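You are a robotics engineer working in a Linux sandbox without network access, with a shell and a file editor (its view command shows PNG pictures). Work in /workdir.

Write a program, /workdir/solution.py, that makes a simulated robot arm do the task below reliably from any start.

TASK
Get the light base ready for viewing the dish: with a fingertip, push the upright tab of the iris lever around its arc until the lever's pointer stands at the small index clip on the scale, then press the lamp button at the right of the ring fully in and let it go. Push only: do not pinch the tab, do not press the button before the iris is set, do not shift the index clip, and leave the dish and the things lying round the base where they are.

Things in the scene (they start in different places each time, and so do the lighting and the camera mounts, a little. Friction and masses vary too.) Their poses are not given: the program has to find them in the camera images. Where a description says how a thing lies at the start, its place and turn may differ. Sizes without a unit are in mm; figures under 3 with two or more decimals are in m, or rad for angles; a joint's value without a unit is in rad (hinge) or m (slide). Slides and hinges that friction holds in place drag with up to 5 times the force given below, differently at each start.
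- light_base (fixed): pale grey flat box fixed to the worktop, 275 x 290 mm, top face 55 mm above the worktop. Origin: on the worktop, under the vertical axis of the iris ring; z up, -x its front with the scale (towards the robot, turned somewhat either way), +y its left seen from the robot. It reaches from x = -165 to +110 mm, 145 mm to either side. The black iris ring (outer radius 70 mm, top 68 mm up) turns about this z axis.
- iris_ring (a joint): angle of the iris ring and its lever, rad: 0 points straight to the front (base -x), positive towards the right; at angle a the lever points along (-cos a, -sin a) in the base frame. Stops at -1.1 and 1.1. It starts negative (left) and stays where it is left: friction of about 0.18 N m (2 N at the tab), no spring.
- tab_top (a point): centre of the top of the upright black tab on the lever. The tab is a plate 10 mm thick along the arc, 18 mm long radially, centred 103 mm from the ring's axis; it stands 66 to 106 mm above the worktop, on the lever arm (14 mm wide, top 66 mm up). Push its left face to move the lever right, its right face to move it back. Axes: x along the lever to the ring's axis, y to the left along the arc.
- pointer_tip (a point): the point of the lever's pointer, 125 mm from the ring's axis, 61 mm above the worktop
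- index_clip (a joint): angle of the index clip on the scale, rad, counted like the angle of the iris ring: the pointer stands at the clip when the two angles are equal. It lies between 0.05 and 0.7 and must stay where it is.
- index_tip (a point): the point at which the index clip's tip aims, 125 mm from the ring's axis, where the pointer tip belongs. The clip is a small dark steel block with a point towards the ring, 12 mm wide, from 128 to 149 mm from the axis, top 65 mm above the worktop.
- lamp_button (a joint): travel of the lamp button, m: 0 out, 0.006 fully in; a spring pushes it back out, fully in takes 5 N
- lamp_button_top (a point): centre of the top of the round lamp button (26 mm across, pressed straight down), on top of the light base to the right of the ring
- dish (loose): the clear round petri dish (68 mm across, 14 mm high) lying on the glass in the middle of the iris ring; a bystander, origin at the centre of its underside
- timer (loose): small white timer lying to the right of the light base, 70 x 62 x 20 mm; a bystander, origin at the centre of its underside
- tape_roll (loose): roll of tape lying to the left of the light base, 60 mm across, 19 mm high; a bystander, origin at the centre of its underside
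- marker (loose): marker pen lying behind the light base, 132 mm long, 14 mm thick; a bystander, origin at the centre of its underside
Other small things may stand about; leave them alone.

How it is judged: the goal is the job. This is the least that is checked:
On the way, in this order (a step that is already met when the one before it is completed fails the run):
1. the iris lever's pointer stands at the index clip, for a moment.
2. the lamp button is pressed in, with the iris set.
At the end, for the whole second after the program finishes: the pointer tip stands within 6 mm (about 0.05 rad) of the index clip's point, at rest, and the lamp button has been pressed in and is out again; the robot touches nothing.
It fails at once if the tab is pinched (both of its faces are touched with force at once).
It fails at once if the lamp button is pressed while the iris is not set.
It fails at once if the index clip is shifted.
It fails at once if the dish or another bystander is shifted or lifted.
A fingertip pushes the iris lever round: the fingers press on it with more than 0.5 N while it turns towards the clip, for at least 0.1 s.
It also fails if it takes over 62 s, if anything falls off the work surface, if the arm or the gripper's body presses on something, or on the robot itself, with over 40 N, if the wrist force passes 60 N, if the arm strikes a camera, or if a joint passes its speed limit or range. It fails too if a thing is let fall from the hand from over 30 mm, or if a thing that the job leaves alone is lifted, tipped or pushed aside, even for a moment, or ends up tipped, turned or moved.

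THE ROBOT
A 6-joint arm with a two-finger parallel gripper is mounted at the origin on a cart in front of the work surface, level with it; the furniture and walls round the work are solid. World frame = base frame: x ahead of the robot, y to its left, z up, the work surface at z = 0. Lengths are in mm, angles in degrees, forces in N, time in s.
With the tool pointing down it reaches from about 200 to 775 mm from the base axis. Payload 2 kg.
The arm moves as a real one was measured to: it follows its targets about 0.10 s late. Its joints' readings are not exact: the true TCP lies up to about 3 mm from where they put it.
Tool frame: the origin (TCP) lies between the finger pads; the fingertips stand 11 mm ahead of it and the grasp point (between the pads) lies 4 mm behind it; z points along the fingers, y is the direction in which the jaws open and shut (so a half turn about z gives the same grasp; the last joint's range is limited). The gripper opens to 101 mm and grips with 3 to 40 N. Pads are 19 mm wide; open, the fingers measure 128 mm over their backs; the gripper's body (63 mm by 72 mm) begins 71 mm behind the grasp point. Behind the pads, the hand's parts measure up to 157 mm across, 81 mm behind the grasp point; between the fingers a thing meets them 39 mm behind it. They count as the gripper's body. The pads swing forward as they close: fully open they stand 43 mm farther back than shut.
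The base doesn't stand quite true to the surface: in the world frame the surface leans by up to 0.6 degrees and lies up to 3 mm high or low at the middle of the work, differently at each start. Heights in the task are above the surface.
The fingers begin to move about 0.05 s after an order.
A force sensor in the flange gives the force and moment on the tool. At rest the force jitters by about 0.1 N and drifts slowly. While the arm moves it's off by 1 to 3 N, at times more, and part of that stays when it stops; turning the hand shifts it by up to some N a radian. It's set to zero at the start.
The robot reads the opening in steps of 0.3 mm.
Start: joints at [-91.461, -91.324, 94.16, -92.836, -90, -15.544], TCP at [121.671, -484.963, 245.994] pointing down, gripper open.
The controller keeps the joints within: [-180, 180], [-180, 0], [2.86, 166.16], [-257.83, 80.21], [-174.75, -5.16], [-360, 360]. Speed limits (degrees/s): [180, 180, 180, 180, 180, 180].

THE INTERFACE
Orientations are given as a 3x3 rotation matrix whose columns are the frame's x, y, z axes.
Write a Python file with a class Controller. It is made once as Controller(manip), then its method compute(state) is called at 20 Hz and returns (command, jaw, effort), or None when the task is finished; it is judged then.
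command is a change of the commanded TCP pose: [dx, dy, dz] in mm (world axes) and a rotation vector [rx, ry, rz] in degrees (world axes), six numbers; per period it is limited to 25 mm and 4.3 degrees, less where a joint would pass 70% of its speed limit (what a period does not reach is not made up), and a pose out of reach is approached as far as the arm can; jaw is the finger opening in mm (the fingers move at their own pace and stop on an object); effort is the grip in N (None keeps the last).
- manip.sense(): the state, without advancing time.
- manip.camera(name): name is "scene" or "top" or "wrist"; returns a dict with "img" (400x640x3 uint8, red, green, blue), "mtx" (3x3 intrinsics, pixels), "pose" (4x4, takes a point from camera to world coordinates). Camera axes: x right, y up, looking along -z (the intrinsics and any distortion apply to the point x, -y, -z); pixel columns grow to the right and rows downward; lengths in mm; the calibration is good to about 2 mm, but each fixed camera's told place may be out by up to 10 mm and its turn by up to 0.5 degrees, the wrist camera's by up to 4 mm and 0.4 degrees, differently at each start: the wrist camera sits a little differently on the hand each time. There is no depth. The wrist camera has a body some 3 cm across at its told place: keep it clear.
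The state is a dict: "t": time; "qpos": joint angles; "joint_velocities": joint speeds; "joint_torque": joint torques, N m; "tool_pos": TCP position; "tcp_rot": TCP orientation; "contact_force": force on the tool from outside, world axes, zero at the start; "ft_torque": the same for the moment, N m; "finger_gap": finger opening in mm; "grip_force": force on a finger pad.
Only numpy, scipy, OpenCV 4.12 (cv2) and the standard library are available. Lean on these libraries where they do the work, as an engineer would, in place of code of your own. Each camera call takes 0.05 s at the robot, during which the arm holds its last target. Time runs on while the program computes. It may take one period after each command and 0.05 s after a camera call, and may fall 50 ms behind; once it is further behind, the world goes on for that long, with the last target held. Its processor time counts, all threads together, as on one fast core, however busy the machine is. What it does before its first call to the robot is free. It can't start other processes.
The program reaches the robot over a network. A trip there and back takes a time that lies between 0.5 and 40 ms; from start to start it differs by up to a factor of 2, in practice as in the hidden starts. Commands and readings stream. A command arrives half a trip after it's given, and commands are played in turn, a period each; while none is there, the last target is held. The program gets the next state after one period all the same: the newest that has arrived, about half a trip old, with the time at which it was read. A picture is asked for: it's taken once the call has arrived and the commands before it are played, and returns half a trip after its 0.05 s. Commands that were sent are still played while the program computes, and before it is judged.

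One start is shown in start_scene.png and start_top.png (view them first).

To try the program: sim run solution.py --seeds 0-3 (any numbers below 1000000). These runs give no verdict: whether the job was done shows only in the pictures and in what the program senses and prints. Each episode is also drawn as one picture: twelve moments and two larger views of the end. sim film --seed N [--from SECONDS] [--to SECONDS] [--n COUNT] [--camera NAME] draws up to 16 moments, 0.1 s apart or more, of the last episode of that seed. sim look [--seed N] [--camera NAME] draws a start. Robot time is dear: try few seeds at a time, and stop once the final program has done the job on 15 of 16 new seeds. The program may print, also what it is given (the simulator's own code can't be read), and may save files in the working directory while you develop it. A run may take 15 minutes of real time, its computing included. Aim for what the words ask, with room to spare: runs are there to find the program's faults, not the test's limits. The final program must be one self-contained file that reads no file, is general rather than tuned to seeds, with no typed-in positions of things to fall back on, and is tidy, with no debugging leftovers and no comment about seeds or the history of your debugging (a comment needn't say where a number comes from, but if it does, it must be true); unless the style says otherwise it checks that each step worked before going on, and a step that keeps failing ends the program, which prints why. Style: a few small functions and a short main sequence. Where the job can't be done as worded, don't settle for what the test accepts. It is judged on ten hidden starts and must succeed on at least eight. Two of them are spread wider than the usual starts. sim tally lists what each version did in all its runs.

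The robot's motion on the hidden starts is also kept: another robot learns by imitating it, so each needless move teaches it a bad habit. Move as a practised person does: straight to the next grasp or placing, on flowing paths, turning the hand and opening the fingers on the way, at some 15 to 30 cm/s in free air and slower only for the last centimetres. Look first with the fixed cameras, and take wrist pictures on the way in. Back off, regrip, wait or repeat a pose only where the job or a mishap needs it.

View /workdir/start_scene.png

View /workdir/start_top.png

```bash
cd /workdir; ls -la; sim --help; sim run --help; sim look --help; sim film --help; nproc; python3 -c "import cv2,scipy;print(cv2.__version__,scipy.__version__)"
```

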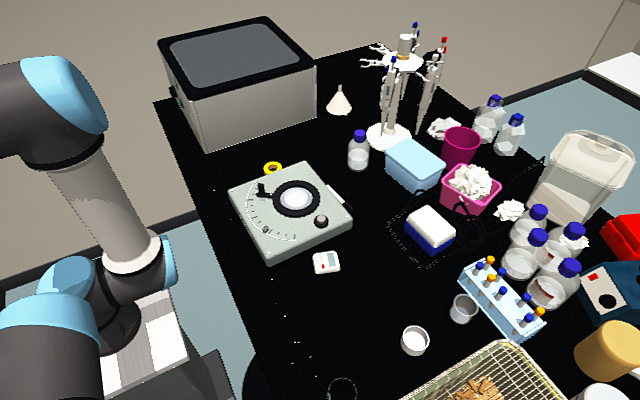

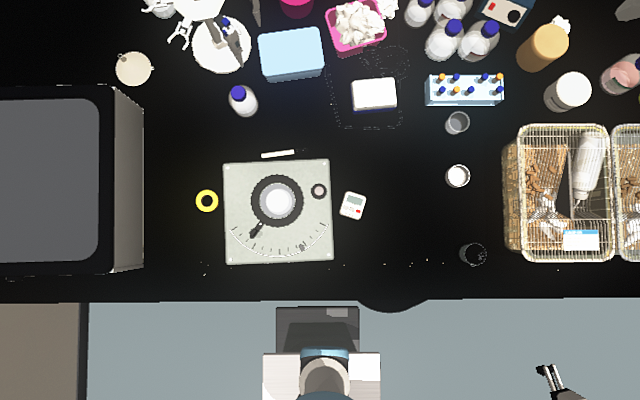

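```text
total 760
drwxr-xr-x  3 agent agent   4096 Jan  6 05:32 .
drwxr-xr-x 23 root  root    4096 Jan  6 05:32 ..
drwxr-xr-x  2 agent agent   4096 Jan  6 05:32 pics
-rw-r--r--  1 agent agent 425157 Jan  1  1970 start_scene.png
-rw-r--r--  1 agent agent 339262 Jan  1  1970 start_top.png
usage: sim [-h] {run,look,film,tally} ...

positional arguments:
  {run,look,film,tally}

options:
  -h, --help            show this help message and exit
usage: sim run [-h] [--seeds SEEDS] [--film] program

positional arguments:
  program

options:
  -h, --help     show this help message and exit
  --seeds SEEDS
  --film
usage: sim look [-h] [--seed SEED] [--camera CAMERA]

options:
  -h, --help       show this help message and exit
  --seed SEED
  --camera CAMERA
usage: sim film [-h] [--seed SEED] [--from START] [--to STOP] [--n N]
                [--camera CAMERA]

options:
  -h, --help       show this help message and exit
  --seed SEED
  --from START
  --to STOP
  --n N
  --camera CAMERA
4
4.12.0 1.16.1
```

```bash
cd /workdir; mkdir -p data; cat > grab.py <<'E'
import pickle,time,numpy as np
class Controller:
    def __init__(s,m): s.m=m
    def compute(s,st):
        d={n:s.m.camera(n) for n in("scene","top","wrist")}; d['st']=st
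        pickle.dump(d,open('data/g_%d.pkl'%time.time_ns(),'wb'))
        np.set_printoptions(precision=3,suppress=True)
        for n in("scene","top","wrist"): print(n,{k:v for k,v in d[n].items() if k!='img'})
        print(st)
        return None
E
sim run grab.py --seeds 0-5; ls data pics; sim tally
```

```text
seed 0: ran (1.46 s)
  peaks (forces smoothed over 0.04 s; joint_speed as a share of its limit): {'wrist_N': 0.02, 'joint_speed': 0.0}
  printed:
    scene {'mtx': array([[380.718,   0.   , 318.   ],
           [  0.   , 380.718, 201.394],
           [  0.   ,   0.   ,   1.   ]]), 'pose': array([[   0.886,    0.363,   -0.29 ,  267.302],
           [  -0.464,    0.653,   -0.599, -612.872],
           [  -0.028,    0.665,    0.746,  879.764],
           [   0.   ,    0.   ,    0.   ,    1.   ]])}
    top {'mtx': array([[505.978,   0.   , 312.138],
           [  0.   , 505.978, 196.266],
           [  0.   ,   0.   ,   1.   ]]), 'pose': array([[  -0.   ,    0.996,   -0.09 ,  484.058],
           [  -1.   ,   -0.001,   -0.004,   42.01 ],
           [  -0.004,    0.09 ,    0.996, 1403.042],
           [   0.   ,    0.   ,    0.   ,    1.   ]])}
    wrist {'mtx': array([[342.468,   0.   , 324.171],
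           [  0.   , 342.468, 201.197],
           [  0.   ,   0.   ,   1.   ]]), 'pose': array([[  -0.97 ,    0.224,    0.096,  134.805],
           [  -0.244,   -0.891,   -0.383, -574.008],
           [   0.   ,   -0.395,    0.919,  407.721],
           [   0.   ,    0.   ,    0.   ,    1.   ]])}
    {'t': 0.0, 'qpos': array([-91.462, -91.324,  94.161, -92.836, -90.   , -15.546]), 'joint_velocities': array([ 0.087, -0.058, -0.156, -0.075, -0.146, -0.   ]), 'joint_torque': array([ -0.071, -21.1  , -22.541,  -2.425,   0.001,   0.003]), 'tool_pos': array([ 121.666, -484.957,  245.982]), 'tcp_rot': array([[ 0.243, -0.97 , -0.   ],
           [-0.97 , -0.243,  0.   ],
           [-0.   , -0.   , -1.   ]]), 'contact_force': array([0., 0., 0.]), 'ft_torque': array([-0., -0.,  0.]), 'grip_force': 0.0, 'finger_gap': 100.694}
seed 1: ran (1.46 s)
  peaks (forces smoothed over 0.04 s; joint_speed as a share of its limit): {'wrist_N': 0.03, 'joint_speed': 0.0}
  printed:
    scene {'mtx': array([[380.718,   0.   , 318.   ],
           [  0.   , 380.718, 201.394],
           [  0.   ,   0.   ,   1.   ]]), 'pose': array([[   0.886,    0.352,   -0.301,  292.345],
           [  -0.463,    0.66 ,   -0.592, -587.93 ],
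           [  -0.009,    0.664,    0.748,  882.15 ],
           [   0.   ,    0.   ,    0.   ,    1.   ]])}
    top {'mtx': array([[505.978,   0.   , 312.138],
           [  0.   , 505.978, 196.266],
           [  0.   ,   0.   ,   1.   ]]), 'pose': array([[  -0.019,    0.998,   -0.058,  490.178],
           [  -1.   ,   -0.019,    0.004,   41.401],
           [   0.003,    0.058,    0.998, 1393.354],
           [   0.   ,    0.   ,    0.   ,    1.   ]])}
    wrist {'mtx': array([[342.468,   0.   , 324.171],
           [  0.   , 342.468, 201.197],
           [  0.   ,   0.   ,   1.   ]]), 'pose': array([[  -0.97 ,    0.224,    0.096,  134.808],
           [  -0.244,   -0.891,   -0.383, -574.009],
           [   0.   ,   -0.395,    0.919,  407.725],
           [   0.   ,    0.   ,    0.   ,    1.   ]])}
    {'t': 0.0, 'qpos': array([-91.461, -91.323,  94.16 , -92.837, -90.   , -15.544]), 'joint_velocities': array([-0.038,  0.023, -0.188,  0.02 ,  0.169,  0.172]), 'joint_torque': array([  0.202, -21.377, -22.519,  -2.413,   0.024,   0.008]), 'tool_pos': array([ 121.671, -484.968,  245.989]), 'tcp_rot': array([[ 0.243, -0.97 , -0.   ],
           [-0.97 , -0.243, -0.   ],
           [ 0.   ,  0.   , -1.   ]]), 'contact_force': array([0., 0., 0.]), 'ft_torque': array([0.005, 0.003, 0.002]), 'grip_force': 0.0, 'finger_gap': 100.694}
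seed 2: ran (1.45 s)
  peaks (forces smoothed over 0.04 s; joint_speed as a share of its limit): {'wrist_N': 0.02, 'joint_speed': 0.0}
  printed:
    scene {'mtx': array([[380.718,   0.   , 318.   ],
           [  0.   , 380.718, 201.394],
           [  0.   ,   0.   ,   1.   ]]), 'pose': array([[   0.892,    0.338,   -0.301,  259.648],
           [  -0.452,    0.666,   -0.593, -611.165],
           [   0.   ,    0.665,    0.747,  879.614],
           [   0.   ,    0.   ,    0.   ,    1.   ]])}
    top {'mtx': array([[505.978,   0.   , 312.138],
           [  0.   , 505.978, 196.266],
           [  0.   ,   0.   ,   1.   ]]), 'pose': array([[  -0.03 ,    0.995,   -0.091,  465.915],
           [  -0.999,   -0.031,   -0.011,   21.31 ],
           [  -0.013,    0.091,    0.996, 1425.098],
           [   0.   ,    0.   ,    0.   ,    1.   ]])}
    wrist {'mtx': array([[342.468,   0.   , 324.171],
           [  0.   , 342.468, 201.197],
           [  0.   ,   0.   ,   1.   ]]), 'pose': array([[  -0.97 ,    0.224,    0.096,  134.81 ],
           [  -0.244,   -0.891,   -0.383, -574.003],
           [   0.   ,   -0.395,    0.919,  407.73 ],
           [   0.   ,    0.   ,    0.   ,    1.   ]])}
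    {'t': 0.0, 'qpos': array([-91.46 , -91.323,  94.161, -92.836, -90.001, -15.543]), 'joint_velocities': array([-0.031, -0.098,  0.157,  0.032,  0.152, -0.15 ]), 'joint_torque': array([ -0.135, -21.059, -22.544,  -2.427,  -0.002,  -0.006]), 'tool_pos': array([ 121.679, -484.957,  245.982]), 'tcp_rot': array([[ 0.243, -0.97 , -0.   ],
           [-0.97 , -0.243,  0.   ],
           [-0.   ,  0.   , -1.   ]]), 'contact_force': array([0., 0., 0.]), 'ft_torque': array([-0.   ,  0.001,  0.001]), 'grip_force': 0.0, 'finger_gap': 100.694}
seed 3: ran (1.46 s)
  peaks (forces smoothed over 0.04 s; joint_speed as a share of its limit): {'wrist_N': 0.02, 'joint_speed': 0.0}
  printed:
    scene {'mtx': array([[380.718,   0.   , 318.   ],
           [  0.   , 380.718, 201.394],
           [  0.   ,   0.   ,   1.   ]]), 'pose': array([[   0.908,    0.294,   -0.299,  263.265],
           [  -0.419,    0.682,   -0.6  , -595.014],
           [   0.027,    0.67 ,    0.742,  882.417],
           [   0.   ,    0.   ,    0.   ,    1.   ]])}
    top {'mtx': array([[505.978,   0.   , 312.138],
           [  0.   , 505.978, 196.266],
           [  0.   ,   0.   ,   1.   ]]), 'pose': array([[  -0.012,    0.996,   -0.084,  469.129],
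           [  -1.   ,   -0.013,   -0.003,   26.94 ],
           [  -0.004,    0.083,    0.996, 1416.519],
           [   0.   ,    0.   ,    0.   ,    1.   ]])}
    wrist {'mtx': array([[342.468,   0.   , 324.171],
           [  0.   , 342.468, 201.197],
           [  0.   ,   0.   ,   1.   ]]), 'pose': array([[  -0.97 ,    0.224,    0.096,  134.806],
           [  -0.244,   -0.891,   -0.383, -574.007],
           [   0.   ,   -0.395,    0.919,  407.723],
           [   0.   ,    0.   ,    0.   ,    1.   ]])}
    {'t': 0.0, 'qpos': array([-91.461, -91.324,  94.16 , -92.836, -89.999, -15.544]), 'joint_velocities': array([-0.069,  0.101,  0.034,  0.071, -0.025, -0.089]), 'joint_torque': array([ -0.256, -21.233, -22.535,  -2.411,  -0.012,  -0.001]), 'tool_pos': array([ 121.685, -484.962,  245.994]), 'tcp_rot': array([[ 0.243, -0.97 ,  0.   ],
           [-0.97 , -0.243, -0.   ],
           [ 0.   , -0.   , -1.   ]]), 'contact_force': array([0., 0., 0.]), 'ft_torque': array([-0.004,  0.001,  0.003]), 'grip_force': 0.0, 'finger_gap': 100.694}
seed 4: ran (1.46 s)
  peaks (forces smoothed over 0.04 s; joint_speed as a share of its limit): {'wrist_N': 0.02, 'joint_speed': 0.0}
  printed:
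    scene {'mtx': array([[380.718,   0.   , 318.   ],
           [  0.   , 380.718, 201.394],
           [  0.   ,   0.   ,   1.   ]]), 'pose': array([[   0.889,    0.355,   -0.289,  283.458],
           [  -0.457,    0.684,   -0.568, -581.264],
           [  -0.004,    0.637,    0.771,  910.562],
           [   0.   ,    0.   ,    0.   ,    1.   ]])}
    top {'mtx': array([[505.978,   0.   , 312.138],
           [  0.   , 505.978, 196.266],
           [  0.   ,   0.   ,   1.   ]]), 'pose': array([[  -0.035,    0.996,   -0.086,  489.813],
           [  -0.999,   -0.035,    0.01 ,   40.714],
           [   0.007,    0.087,    0.996, 1391.048],
           [   0.   ,    0.   ,    0.   ,    1.   ]])}
    wrist {'mtx': array([[342.468,   0.   , 324.171],
           [  0.   , 342.468, 201.197],
           [  0.   ,   0.   ,   1.   ]]), 'pose': array([[  -0.97 ,    0.224,    0.096,  134.808],
           [  -0.244,   -0.891,   -0.383, -574.01 ],
           [   0.   ,   -0.395,    0.919,  407.725],
           [   0.   ,    0.   ,    0.   ,    1.   ]])}
    {'t': 0.0, 'qpos': array([-91.461, -91.323,  94.161, -92.836, -90.   , -15.544]), 'joint_velocities': array([-0.029,  0.039, -0.054, -0.051, -0.093,  0.049]), 'joint_torque': array([  0.165, -21.439, -22.522,  -2.409,   0.004,  -0.004]), 'tool_pos': array([ 121.675, -484.956,  245.981]), 'tcp_rot': array([[ 0.243, -0.97 ,  0.   ],
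           [-0.97 , -0.243,  0.   ],
           [-0.   , -0.   , -1.   ]]), 'contact_force': array([0., 0., 0.]), 'ft_torque': array([ 0.001, -0.001,  0.006]), 'grip_force': 0.0, 'finger_gap': 100.694}
seed 5: ran (1.46 s)
  peaks (forces smoothed over 0.04 s; joint_speed as a share of its limit): {'wrist_N': 0.02, 'joint_speed': 0.0}
  printed:
    scene {'mtx': array([[380.718,   0.   , 318.   ],
           [  0.   , 380.718, 201.394],
           [  0.   ,   0.   ,   1.   ]]), 'pose': array([[   0.875,    0.364,   -0.318,  276.121],
           [  -0.483,    0.639,   -0.599, -585.314],
           [  -0.015,    0.678,    0.735,  874.122],
           [   0.   ,    0.   ,    0.   ,    1.   ]])}
    top {'mtx': array([[505.978,   0.   , 312.138],
           [  0.   , 505.978, 196.266],
           [  0.   ,   0.   ,   1.   ]]), 'pose': array([[  -0.023,    0.995,   -0.099,  457.595],
           [  -1.   ,   -0.023,   -0.004,   25.537],
           [  -0.007,    0.099,    0.995, 1417.801],
           [   0.   ,    0.   ,    0.   ,    1.   ]])}
    wrist {'mtx': array([[342.468,   0.   , 324.171],
           [  0.   , 342.468, 201.197],
           [  0.   ,   0.   ,   1.   ]]), 'pose': array([[  -0.97 ,    0.224,    0.096,  134.808],
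           [  -0.244,   -0.891,   -0.383, -574.003],
           [   0.   ,   -0.395,    0.919,  407.727],
           [   0.   ,    0.   ,    0.   ,    1.   ]])}
    {'t': 0.0, 'qpos': array([-91.461, -91.324,  94.16 , -92.838, -90.   , -15.545]), 'joint_velocities': array([ 0.039,  0.184, -0.088, -0.158,  0.053, -0.006]), 'joint_torque': array([ -0.119, -21.013, -22.558,  -2.423,  -0.008,   0.004]), 'tool_pos': array([ 121.681, -484.969,  246.002]), 'tcp_rot': array([[ 0.243, -0.97 ,  0.   ],
           [-0.97 , -0.243, -0.   ],
           [ 0.   ,  0.   , -1.   ]]), 'contact_force': array([0., 0., 0.]), 'ft_torque': array([-0.006, -0.002, -0.   ]), 'grip_force': 0.0, 'finger_gap': 100.694}
6 run
data:
g_1799213581664555980.pkl
g_1799213581731908518.pkl
g_1799213581746755419.pkl
g_1799213581855610707.pkl
g_1799213585902027821.pkl
g_1799213586027137430.pkl

pics:
version 1, grab.py: 6 runs, on seeds 0-5; peak wrist force 0 N, highest fall 0 mm, largest shift of a thing to be left alone 0 mm
The program as it stands hasn't run.
```

```bash
cd /workdir; cat > v.py <<'E'
import pickle,glob,cv2,numpy as np
def rect(c,ctr,z,half=220,s=1.5):
    n=int(2*half*s); u,v=np.meshgrid(np.arange(n),np.arange(n))
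    P=np.stack([ctr[0]+half-v/s,ctr[1]+half-u/s,np.full(u.shape,z)],-1)
    q=(P-c['pose'][:3,3])@c['pose'][:3,:3]*[1,-1,-1]; q=q@c['mtx'].T
    return cv2.remap(c['img'],(q[...,0]/q[...,2]).astype('f'),(q[...,1]/q[...,2]).astype('f'),cv2.INTER_CUBIC)
if __name__=='__main__':
  D=[pickle.load(open(f,'rb')) for f in sorted(glob.glob('data/g_*'))]
  for n in('top','scene'):
    I=[rect(d[n],(450,100),55,280,1) for d in D]
    cv2.imwrite(f'pics/a_{n}.png',np.vstack([np.hstack(I[:3]),np.hstack(I[3:6])])[...,::-1])
  cv2.imwrite('pics/w.png',D[0]['wrist']['img'][...,::-1])
  d=D[0];st=d['st'];R=st['tcp_rot'];print(R.T@d['wrist']['pose'][:3,:3],R.T@(d['wrist']['pose'][:3,3]-st['tool_pos']))
E
python3 v.py
```

View /workdir/pics/a_top.png

View /workdir/pics/a_scene.png

View /workdir/pics/w.png

```text
[[ 2.70240985e-04  9.18842031e-01  3.94625455e-01]
 [ 9.99999962e-01 -2.27607305e-04 -1.54845095e-04]
 [-5.24585454e-05  3.94625482e-01 -9.18842057e-01]] [  89.56040187    8.93341314 -161.74946395]
```

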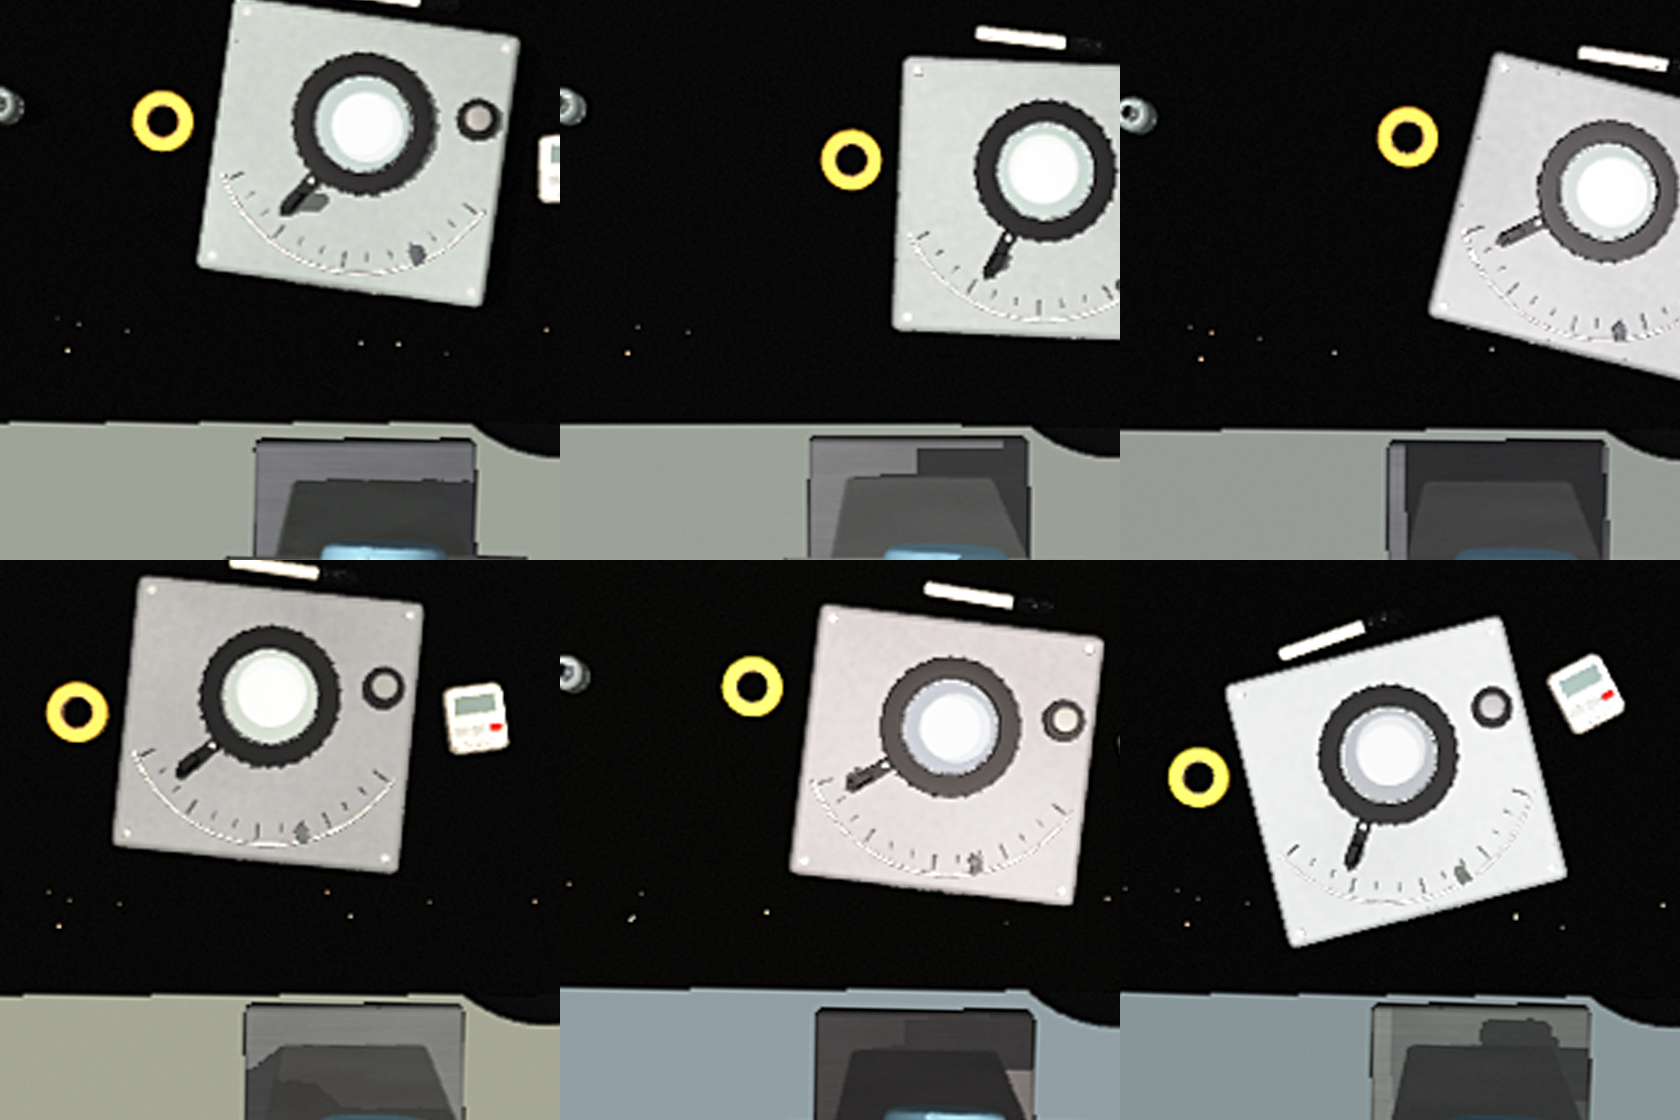

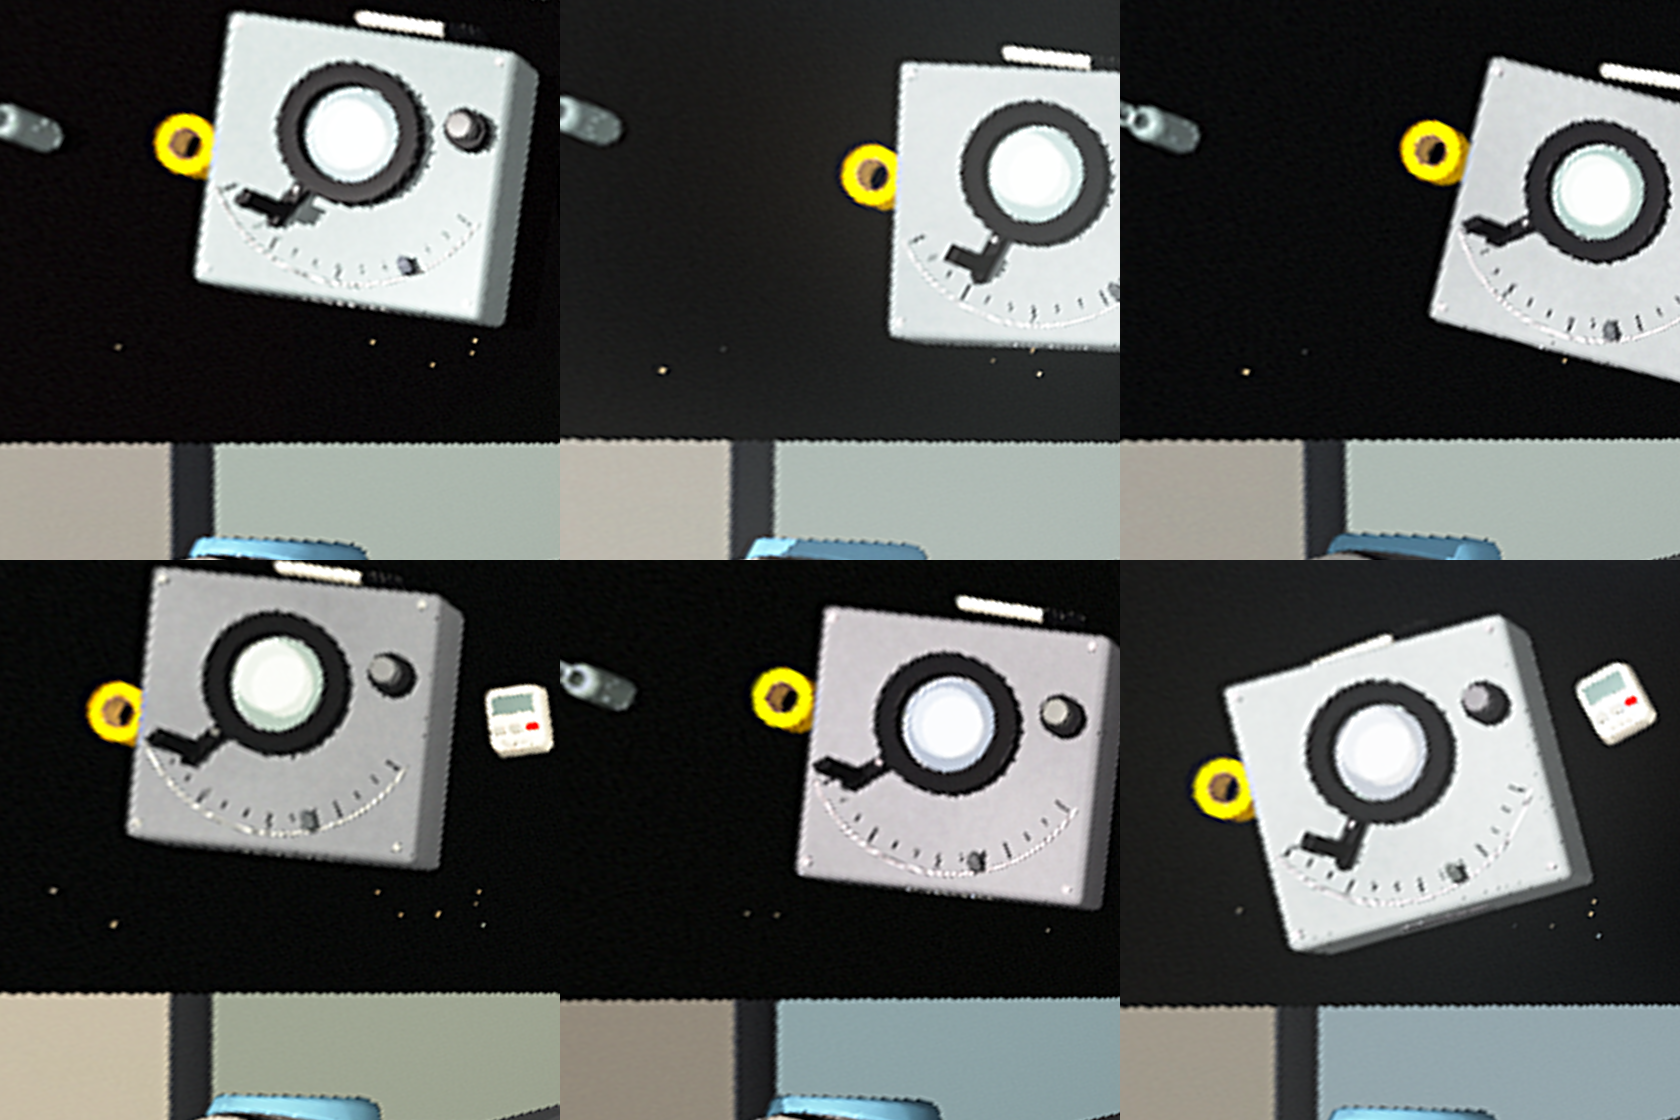

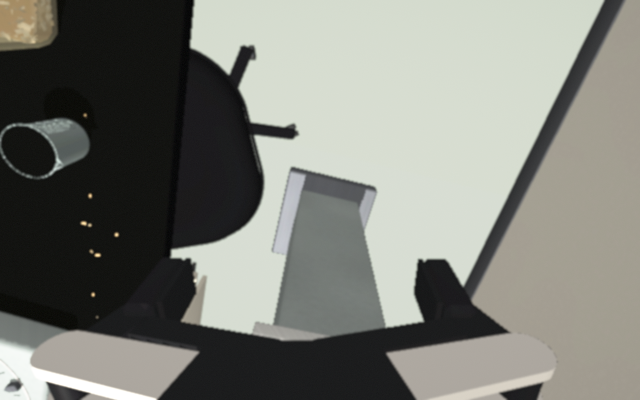

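```bash
cd /workdir; cat > ex.py <<'E'
import pickle,time,cv2,numpy as np
from scipy.spatial.transform import Rotation as Rot
def samp(c,P):
    q=(P-c['pose'][:3,3])@c['pose'][:3,:3]*[1,-1,-1]@c['mtx'].T
    g=cv2.cvtColor(c['img'],cv2.COLOR_RGB2GRAY).astype('f')
    return cv2.remap(g,(q[...,0]/q[...,2]).astype('f'),(q[...,1]/q[...,2]).astype('f'),cv2.INTER_LINEAR)
def find(c):
    x,y=np.meshgrid(np.arange(200,850,2.),np.arange(-450,450,2.),indexing='ij')
    P=np.stack([x,y,x*0+65],-1); I=samp(c,P)
    r=np.hypot(*np.mgrid[-45:46,-45:46])*2
    T=np.where((r>49)&(r<70),0,1).astype('f')
    S=cv2.matchTemplate(I,T,cv2.TM_CCOEFF_NORMED); i,j=np.unravel_index(S.argmax(),S.shape)
    ctr=P[i+45,j+45,:2]
    a=np.arange(-1.5,1.5,.01); rr=np.arange(80,120.)
    A,R=np.meshgrid(a,rr); L=samp(c,np.stack([ctr[0]-R*np.cos(A),ctr[1]-R*np.sin(A),R*0+66],-1)).mean(0)
    return ctr,a[cv2.blur(L[None],(13,1)).argmin()],S.max()
def down(az): return np.array([[np.cos(az),np.sin(az),0],[np.sin(az),-np.cos(az),0],[0,0,-1]])
class Controller:
    def __init__(s,m): s.m=m; s.g=s.run(); s.log=[]
    def compute(s,st):
        s.st=st; return next(s.g,None)
    def go(s,p,az,T):
        p0,a0=s.p,s.az; n=int(T*20)
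        for k in range(1,n+1):
            u=k/n;u=u*u*(3-2*u); q=p0+(np.array(p)-p0)*u; b=a0+(az-a0)*u
            d=[*(q-s.p),0,0,np.degrees(b-s.az)]; s.p,s.az=q,b
            yield d,0,20
        for k in range(8): yield [0]*6,0,20
        s.log.append(dict(cam=s.m.camera('wrist'),sc=s.m.camera('scene'),st=s.st,p=s.p)); print(s.p,s.st['tool_pos'],s.st['finger_gap'],s.st['contact_force'],s.st['qpos'])
    def run(s):
        s.p=s.st['tool_pos'].copy(); R=s.st['tcp_rot']; s.az=np.arctan2(R[1,0],R[0,0])
        top=s.m.camera('top'); c,a,sc=find(top); print(c,a,sc)
        pol=lambda r,a,z:[c[0]-r*np.cos(a),c[1]-r*np.sin(a),z]
        yield from s.go(pol(103,a+.6,230),a-np.pi/2+.2,3.5)
        yield from s.go(pol(103,a-.3,170),a-np.pi/2,1)
        yield from s.go(pol(103,a-.3,130),a-np.pi/2,1)
        yield from s.go(pol(103,.2,130),.3-np.pi/2,2)
        yield from s.go([c[0]+20,c[1]-112,130],.3-np.pi/2,2)
        pickle.dump(dict(top=top,log=s.log,c=c,a=a),open('data/e_%d.pkl'%time.time_ns(),'wb'))
E
python3 -c "
import ex,pickle,glob
for f in sorted(glob.glob('data/g_*')): print(ex.find(pickle.load(open(f,'rb'))['top']))"
sim run ex.py --seeds 0-1; ls pics
python3 -c "
import pickle,glob,cv2,numpy as np
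for k,f in enumerate(sorted(glob.glob('data/e_*'))):
  L=pickle.load(open(f,'rb'))['log'];I=[l['cam']['img'] for l in L]+[L[2]['sc']['img']]
  cv2.imwrite(f'pics/e{k}.png',np.vstack([np.hstack(I[i:i+2]) for i in(0,2,4)])[...,::-1])"
```

View /workdir/pics/e0.png

View /workdir/pics/e1.png

```text
(array([606.,  16.]), np.float64(-0.7299999999999993), np.float32(0.85804665))
(array([ 558., -104.]), np.float64(-0.5099999999999991), np.float32(0.9115833))
(array([ 538., -106.]), np.float64(-1.1499999999999997), np.float32(0.89035183))
(array([592., 110.]), np.float64(-0.8699999999999994), np.float32(0.8580727))
(array([562., -10.]), np.float64(-1.0499999999999996), np.float32(0.88977486))
(array([536., 112.]), np.float64(-0.32999999999999896), np.float32(0.9016341))
seed 0: ran (13.37 s)
  peaks (forces smoothed over 0.04 s; joint_speed as a share of its limit): {'wrist_N': 0.56, 'joint_speed': 0.24}
  printed:
    [ 558. -104.] -0.5099999999999991 0.91160125
    [ 455.4168685  -113.25749057  230.        ] [ 455.41580195 -113.2658441   230.01082636] -0.0 [ 5.20809749 -2.78513408 -0.33568977] [-30.5574435  -95.50954343 100.41589563 -94.90518755 -90.00021046
      77.20560453]
    [486.98166141 -29.39842104 170.        ] [486.9930885  -29.4035485  170.01434579] -0.0 [ 6.48600089 -4.91516832  0.22967133] [ -19.39714238  -91.4983805   105.57526598 -104.07709594  -89.99952291
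       99.82597828]
    [486.98166141 -29.39842104 130.        ] [486.9828378  -29.41411299 130.01286416] -0.0 [ 6.7151319  -3.91412729  0.11248477] [ -19.39782993  -89.82832312  110.04846208 -110.21897432  -90.00089801
       99.82460318]
    [ 457.05314248 -124.46294107  130.        ] [ 457.06284697 -124.47609071  130.01388925] -0.0 [-0.59293292  0.30121474  0.14918735] [ -31.66508551  -91.82840419  112.01554078 -110.1880346   -90.00158556
       41.1477662 ]
    [ 578. -216.  130.] [ 578.0079253  -216.00501158  130.00125483] -0.0 [-0.86015561  0.61362824  0.00094236] [ -33.03330872  -72.49589145   89.68118756 -107.18481902  -90.00021046
       39.77885543]
seed 1: ran (13.37 s)
  peaks (forces smoothed over 0.04 s; joint_speed as a share of its limit): {'wrist_N': 0.59, 'joint_speed': 0.41}
  printed:
    [592. 110.] -0.8699999999999994 0.85801786
    [492.73159767 137.47333798 230.        ] [492.73044929 137.48096929 230.00519831] -0.0 [-6.38718568 -1.24639611 -0.38382163] [  0.40496657 -89.55536603  94.74911385 -95.19395828 -90.00089801
     128.79105747]
    [551.81437652 204.83731157 170.        ] [551.80941646 204.84696865 169.99204782] -0.0 [-7.82919693 -0.45597933  0.16870493] [   7.20689233  -77.68482643   90.31717071 -102.6304921   -89.99952291
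      147.05305587]
    [551.81437652 204.83731157 130.        ] [551.81505282 204.83987981 130.01040077] -0.0 [-7.7032443  -0.20817856  0.27626819] [   7.20689233  -76.24578563   94.57997671 -108.33508909  -90.00089801
      147.05374342]
    [491.05314248  89.53705893 130.        ] [491.05653971  89.54867211 130.01192649] -0.0 [ 0.64973175  0.43351417 -0.24031689] [  -5.23775098  -88.25864795  108.44922228 -110.19147234  -89.99952291
       67.57303808]
    [612.  -2. 130.] [612.00217681  -1.97579853 129.99907757] -0.0 [ 0.26601642  0.29038628 -0.23141476] [ -12.8331087   -73.16143923   90.57018887 -107.40827256  -89.99883536
       59.97836791]
seed 0 drawn, picture: /workdir/pics/film_8_0.png
seed 1 drawn, picture: /workdir/pics/film_8_1.png
2 run
a_scene.png
a_top.png
film_8_0.png
film_8_1.png
w.png
```

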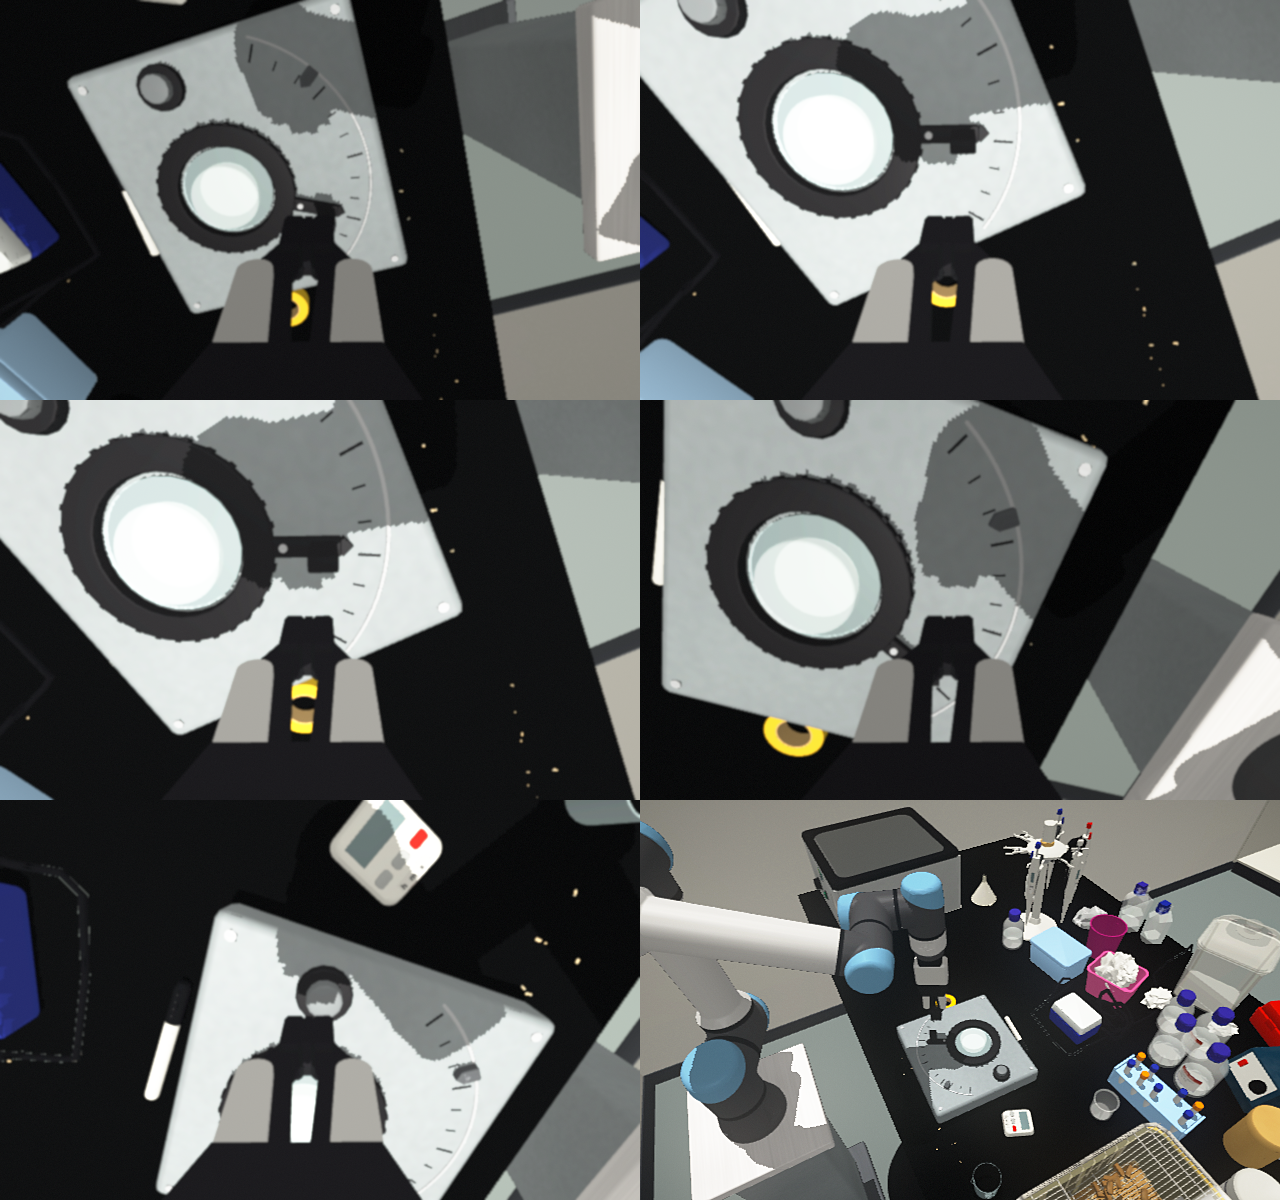

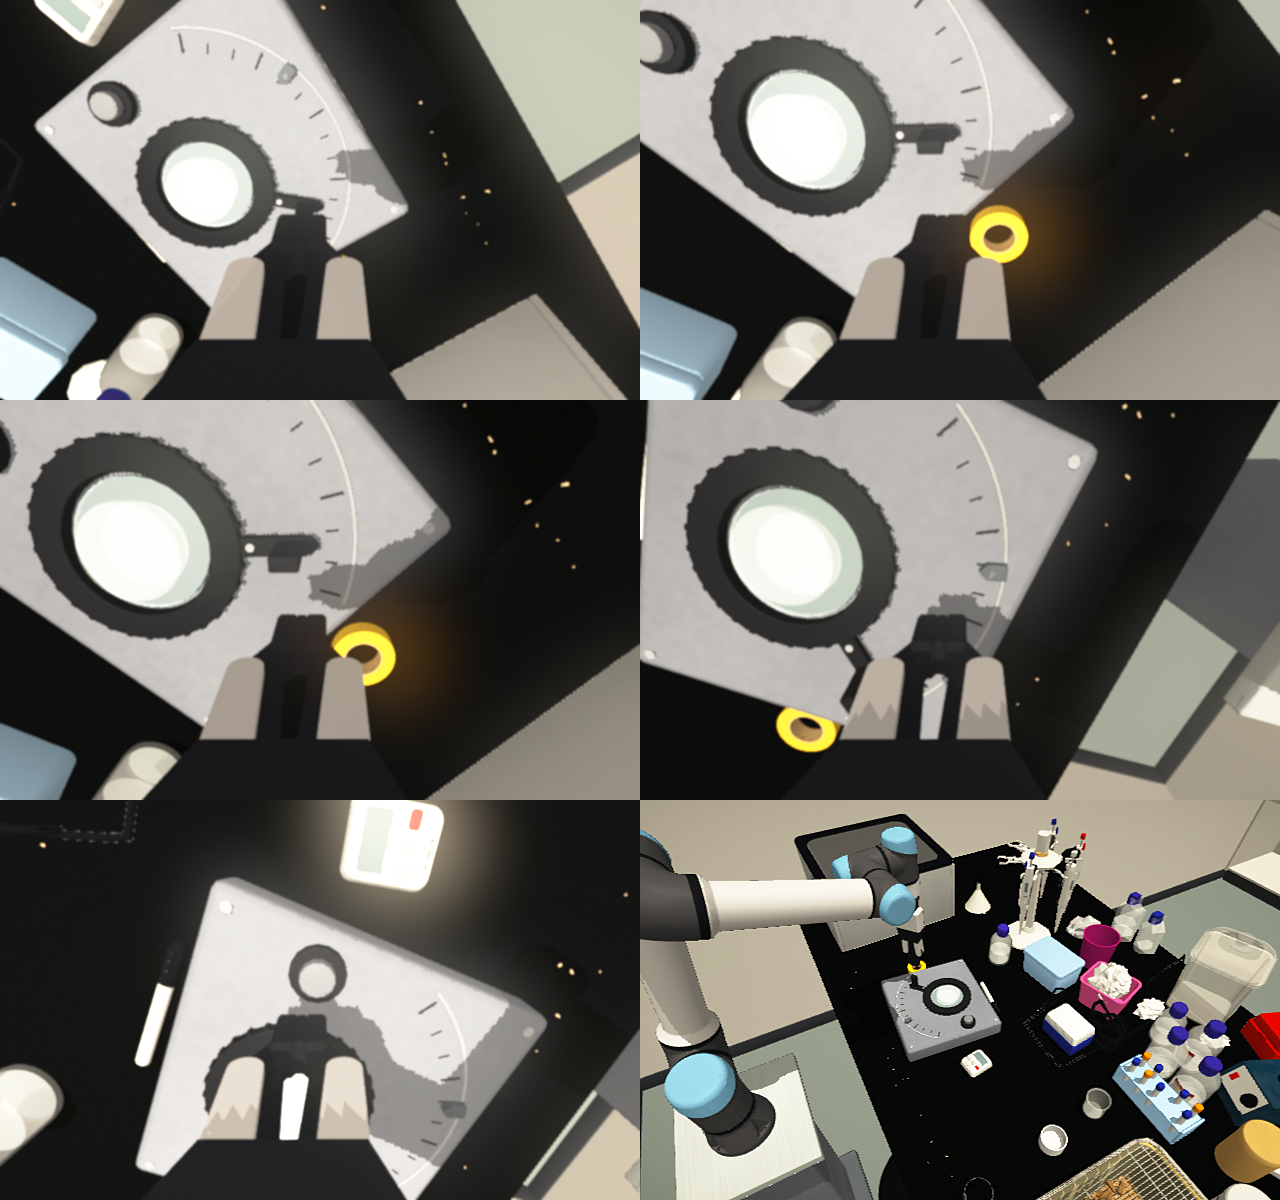

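```bash
cd /workdir; cat > v2.py <<'E'
import pickle,glob,cv2,numpy as np
E=[pickle.load(open(f,'rb')) for f in sorted(glob.glob('data/e_*'))]
def z(e,i,u,v,h=50): 
    im=cv2.copyMakeBorder(E[e]['log'][i]['cam']['img'],60,60,60,60,0)
    return cv2.resize(im[v+60-h:v+60+h,u+60-h:u+60+h],(400,400),interpolation=cv2.INTER_CUBIC)
I=[z(0,0,160,87),z(1,0,113,104),z(0,4,324,195),z(1,4,318,173),z(0,0,308,77),z(1,0,287,73),z(0,3,363,120),z(1,3,352,172),z(0,2,315,150),z(1,2,280,150),z(0,4,465,272),z(1,1,25,45)]
cv2.imwrite('pics/z.png',np.vstack([np.hstack(I[i:i+4]) for i in(0,4,8)])[...,::-1])
def ray(c,uv):
    d=c['pose'][:3,:3]@(np.linalg.inv(c['mtx'])@[*uv,1]*[1,-1,-1]);return c['pose'][:3,3],d/np.linalg.norm(d)
def tri(rs):
    A=sum(np.eye(3)-np.outer(d,d) for o,d in rs);b=sum((np.eye(3)-np.outer(d,d))@o for o,d in rs);return np.linalg.solve(A,b)
C=lambda e,i:E[e]['log'][i]['cam']
print('btn',tri([ray(C(1,0),(104,103)),ray(C(1,4),(317,179))]),'screw',tri([ray(C(1,0),(51,130)),ray(C(1,4),(226,107))]))
print('btn',tri([ray(C(0,0),(154,86)),ray(C(0,4),(324,200))]),'screw',tri([ray(C(0,0),(82,91)),ray(C(0,4),(231,136))]))
E
python3 v2.py
```

View /workdir/pics/z.png

View /workdir/pics/film_8_1.png

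```text
btn [610.71948979 -16.81865515  75.6505754 ] screw [683.02498006 -39.73735735  55.36629996]
btn [ 569.04196668 -216.81708113   76.87007082] screw [ 642.39001613 -235.2359103    59.03508645]
```

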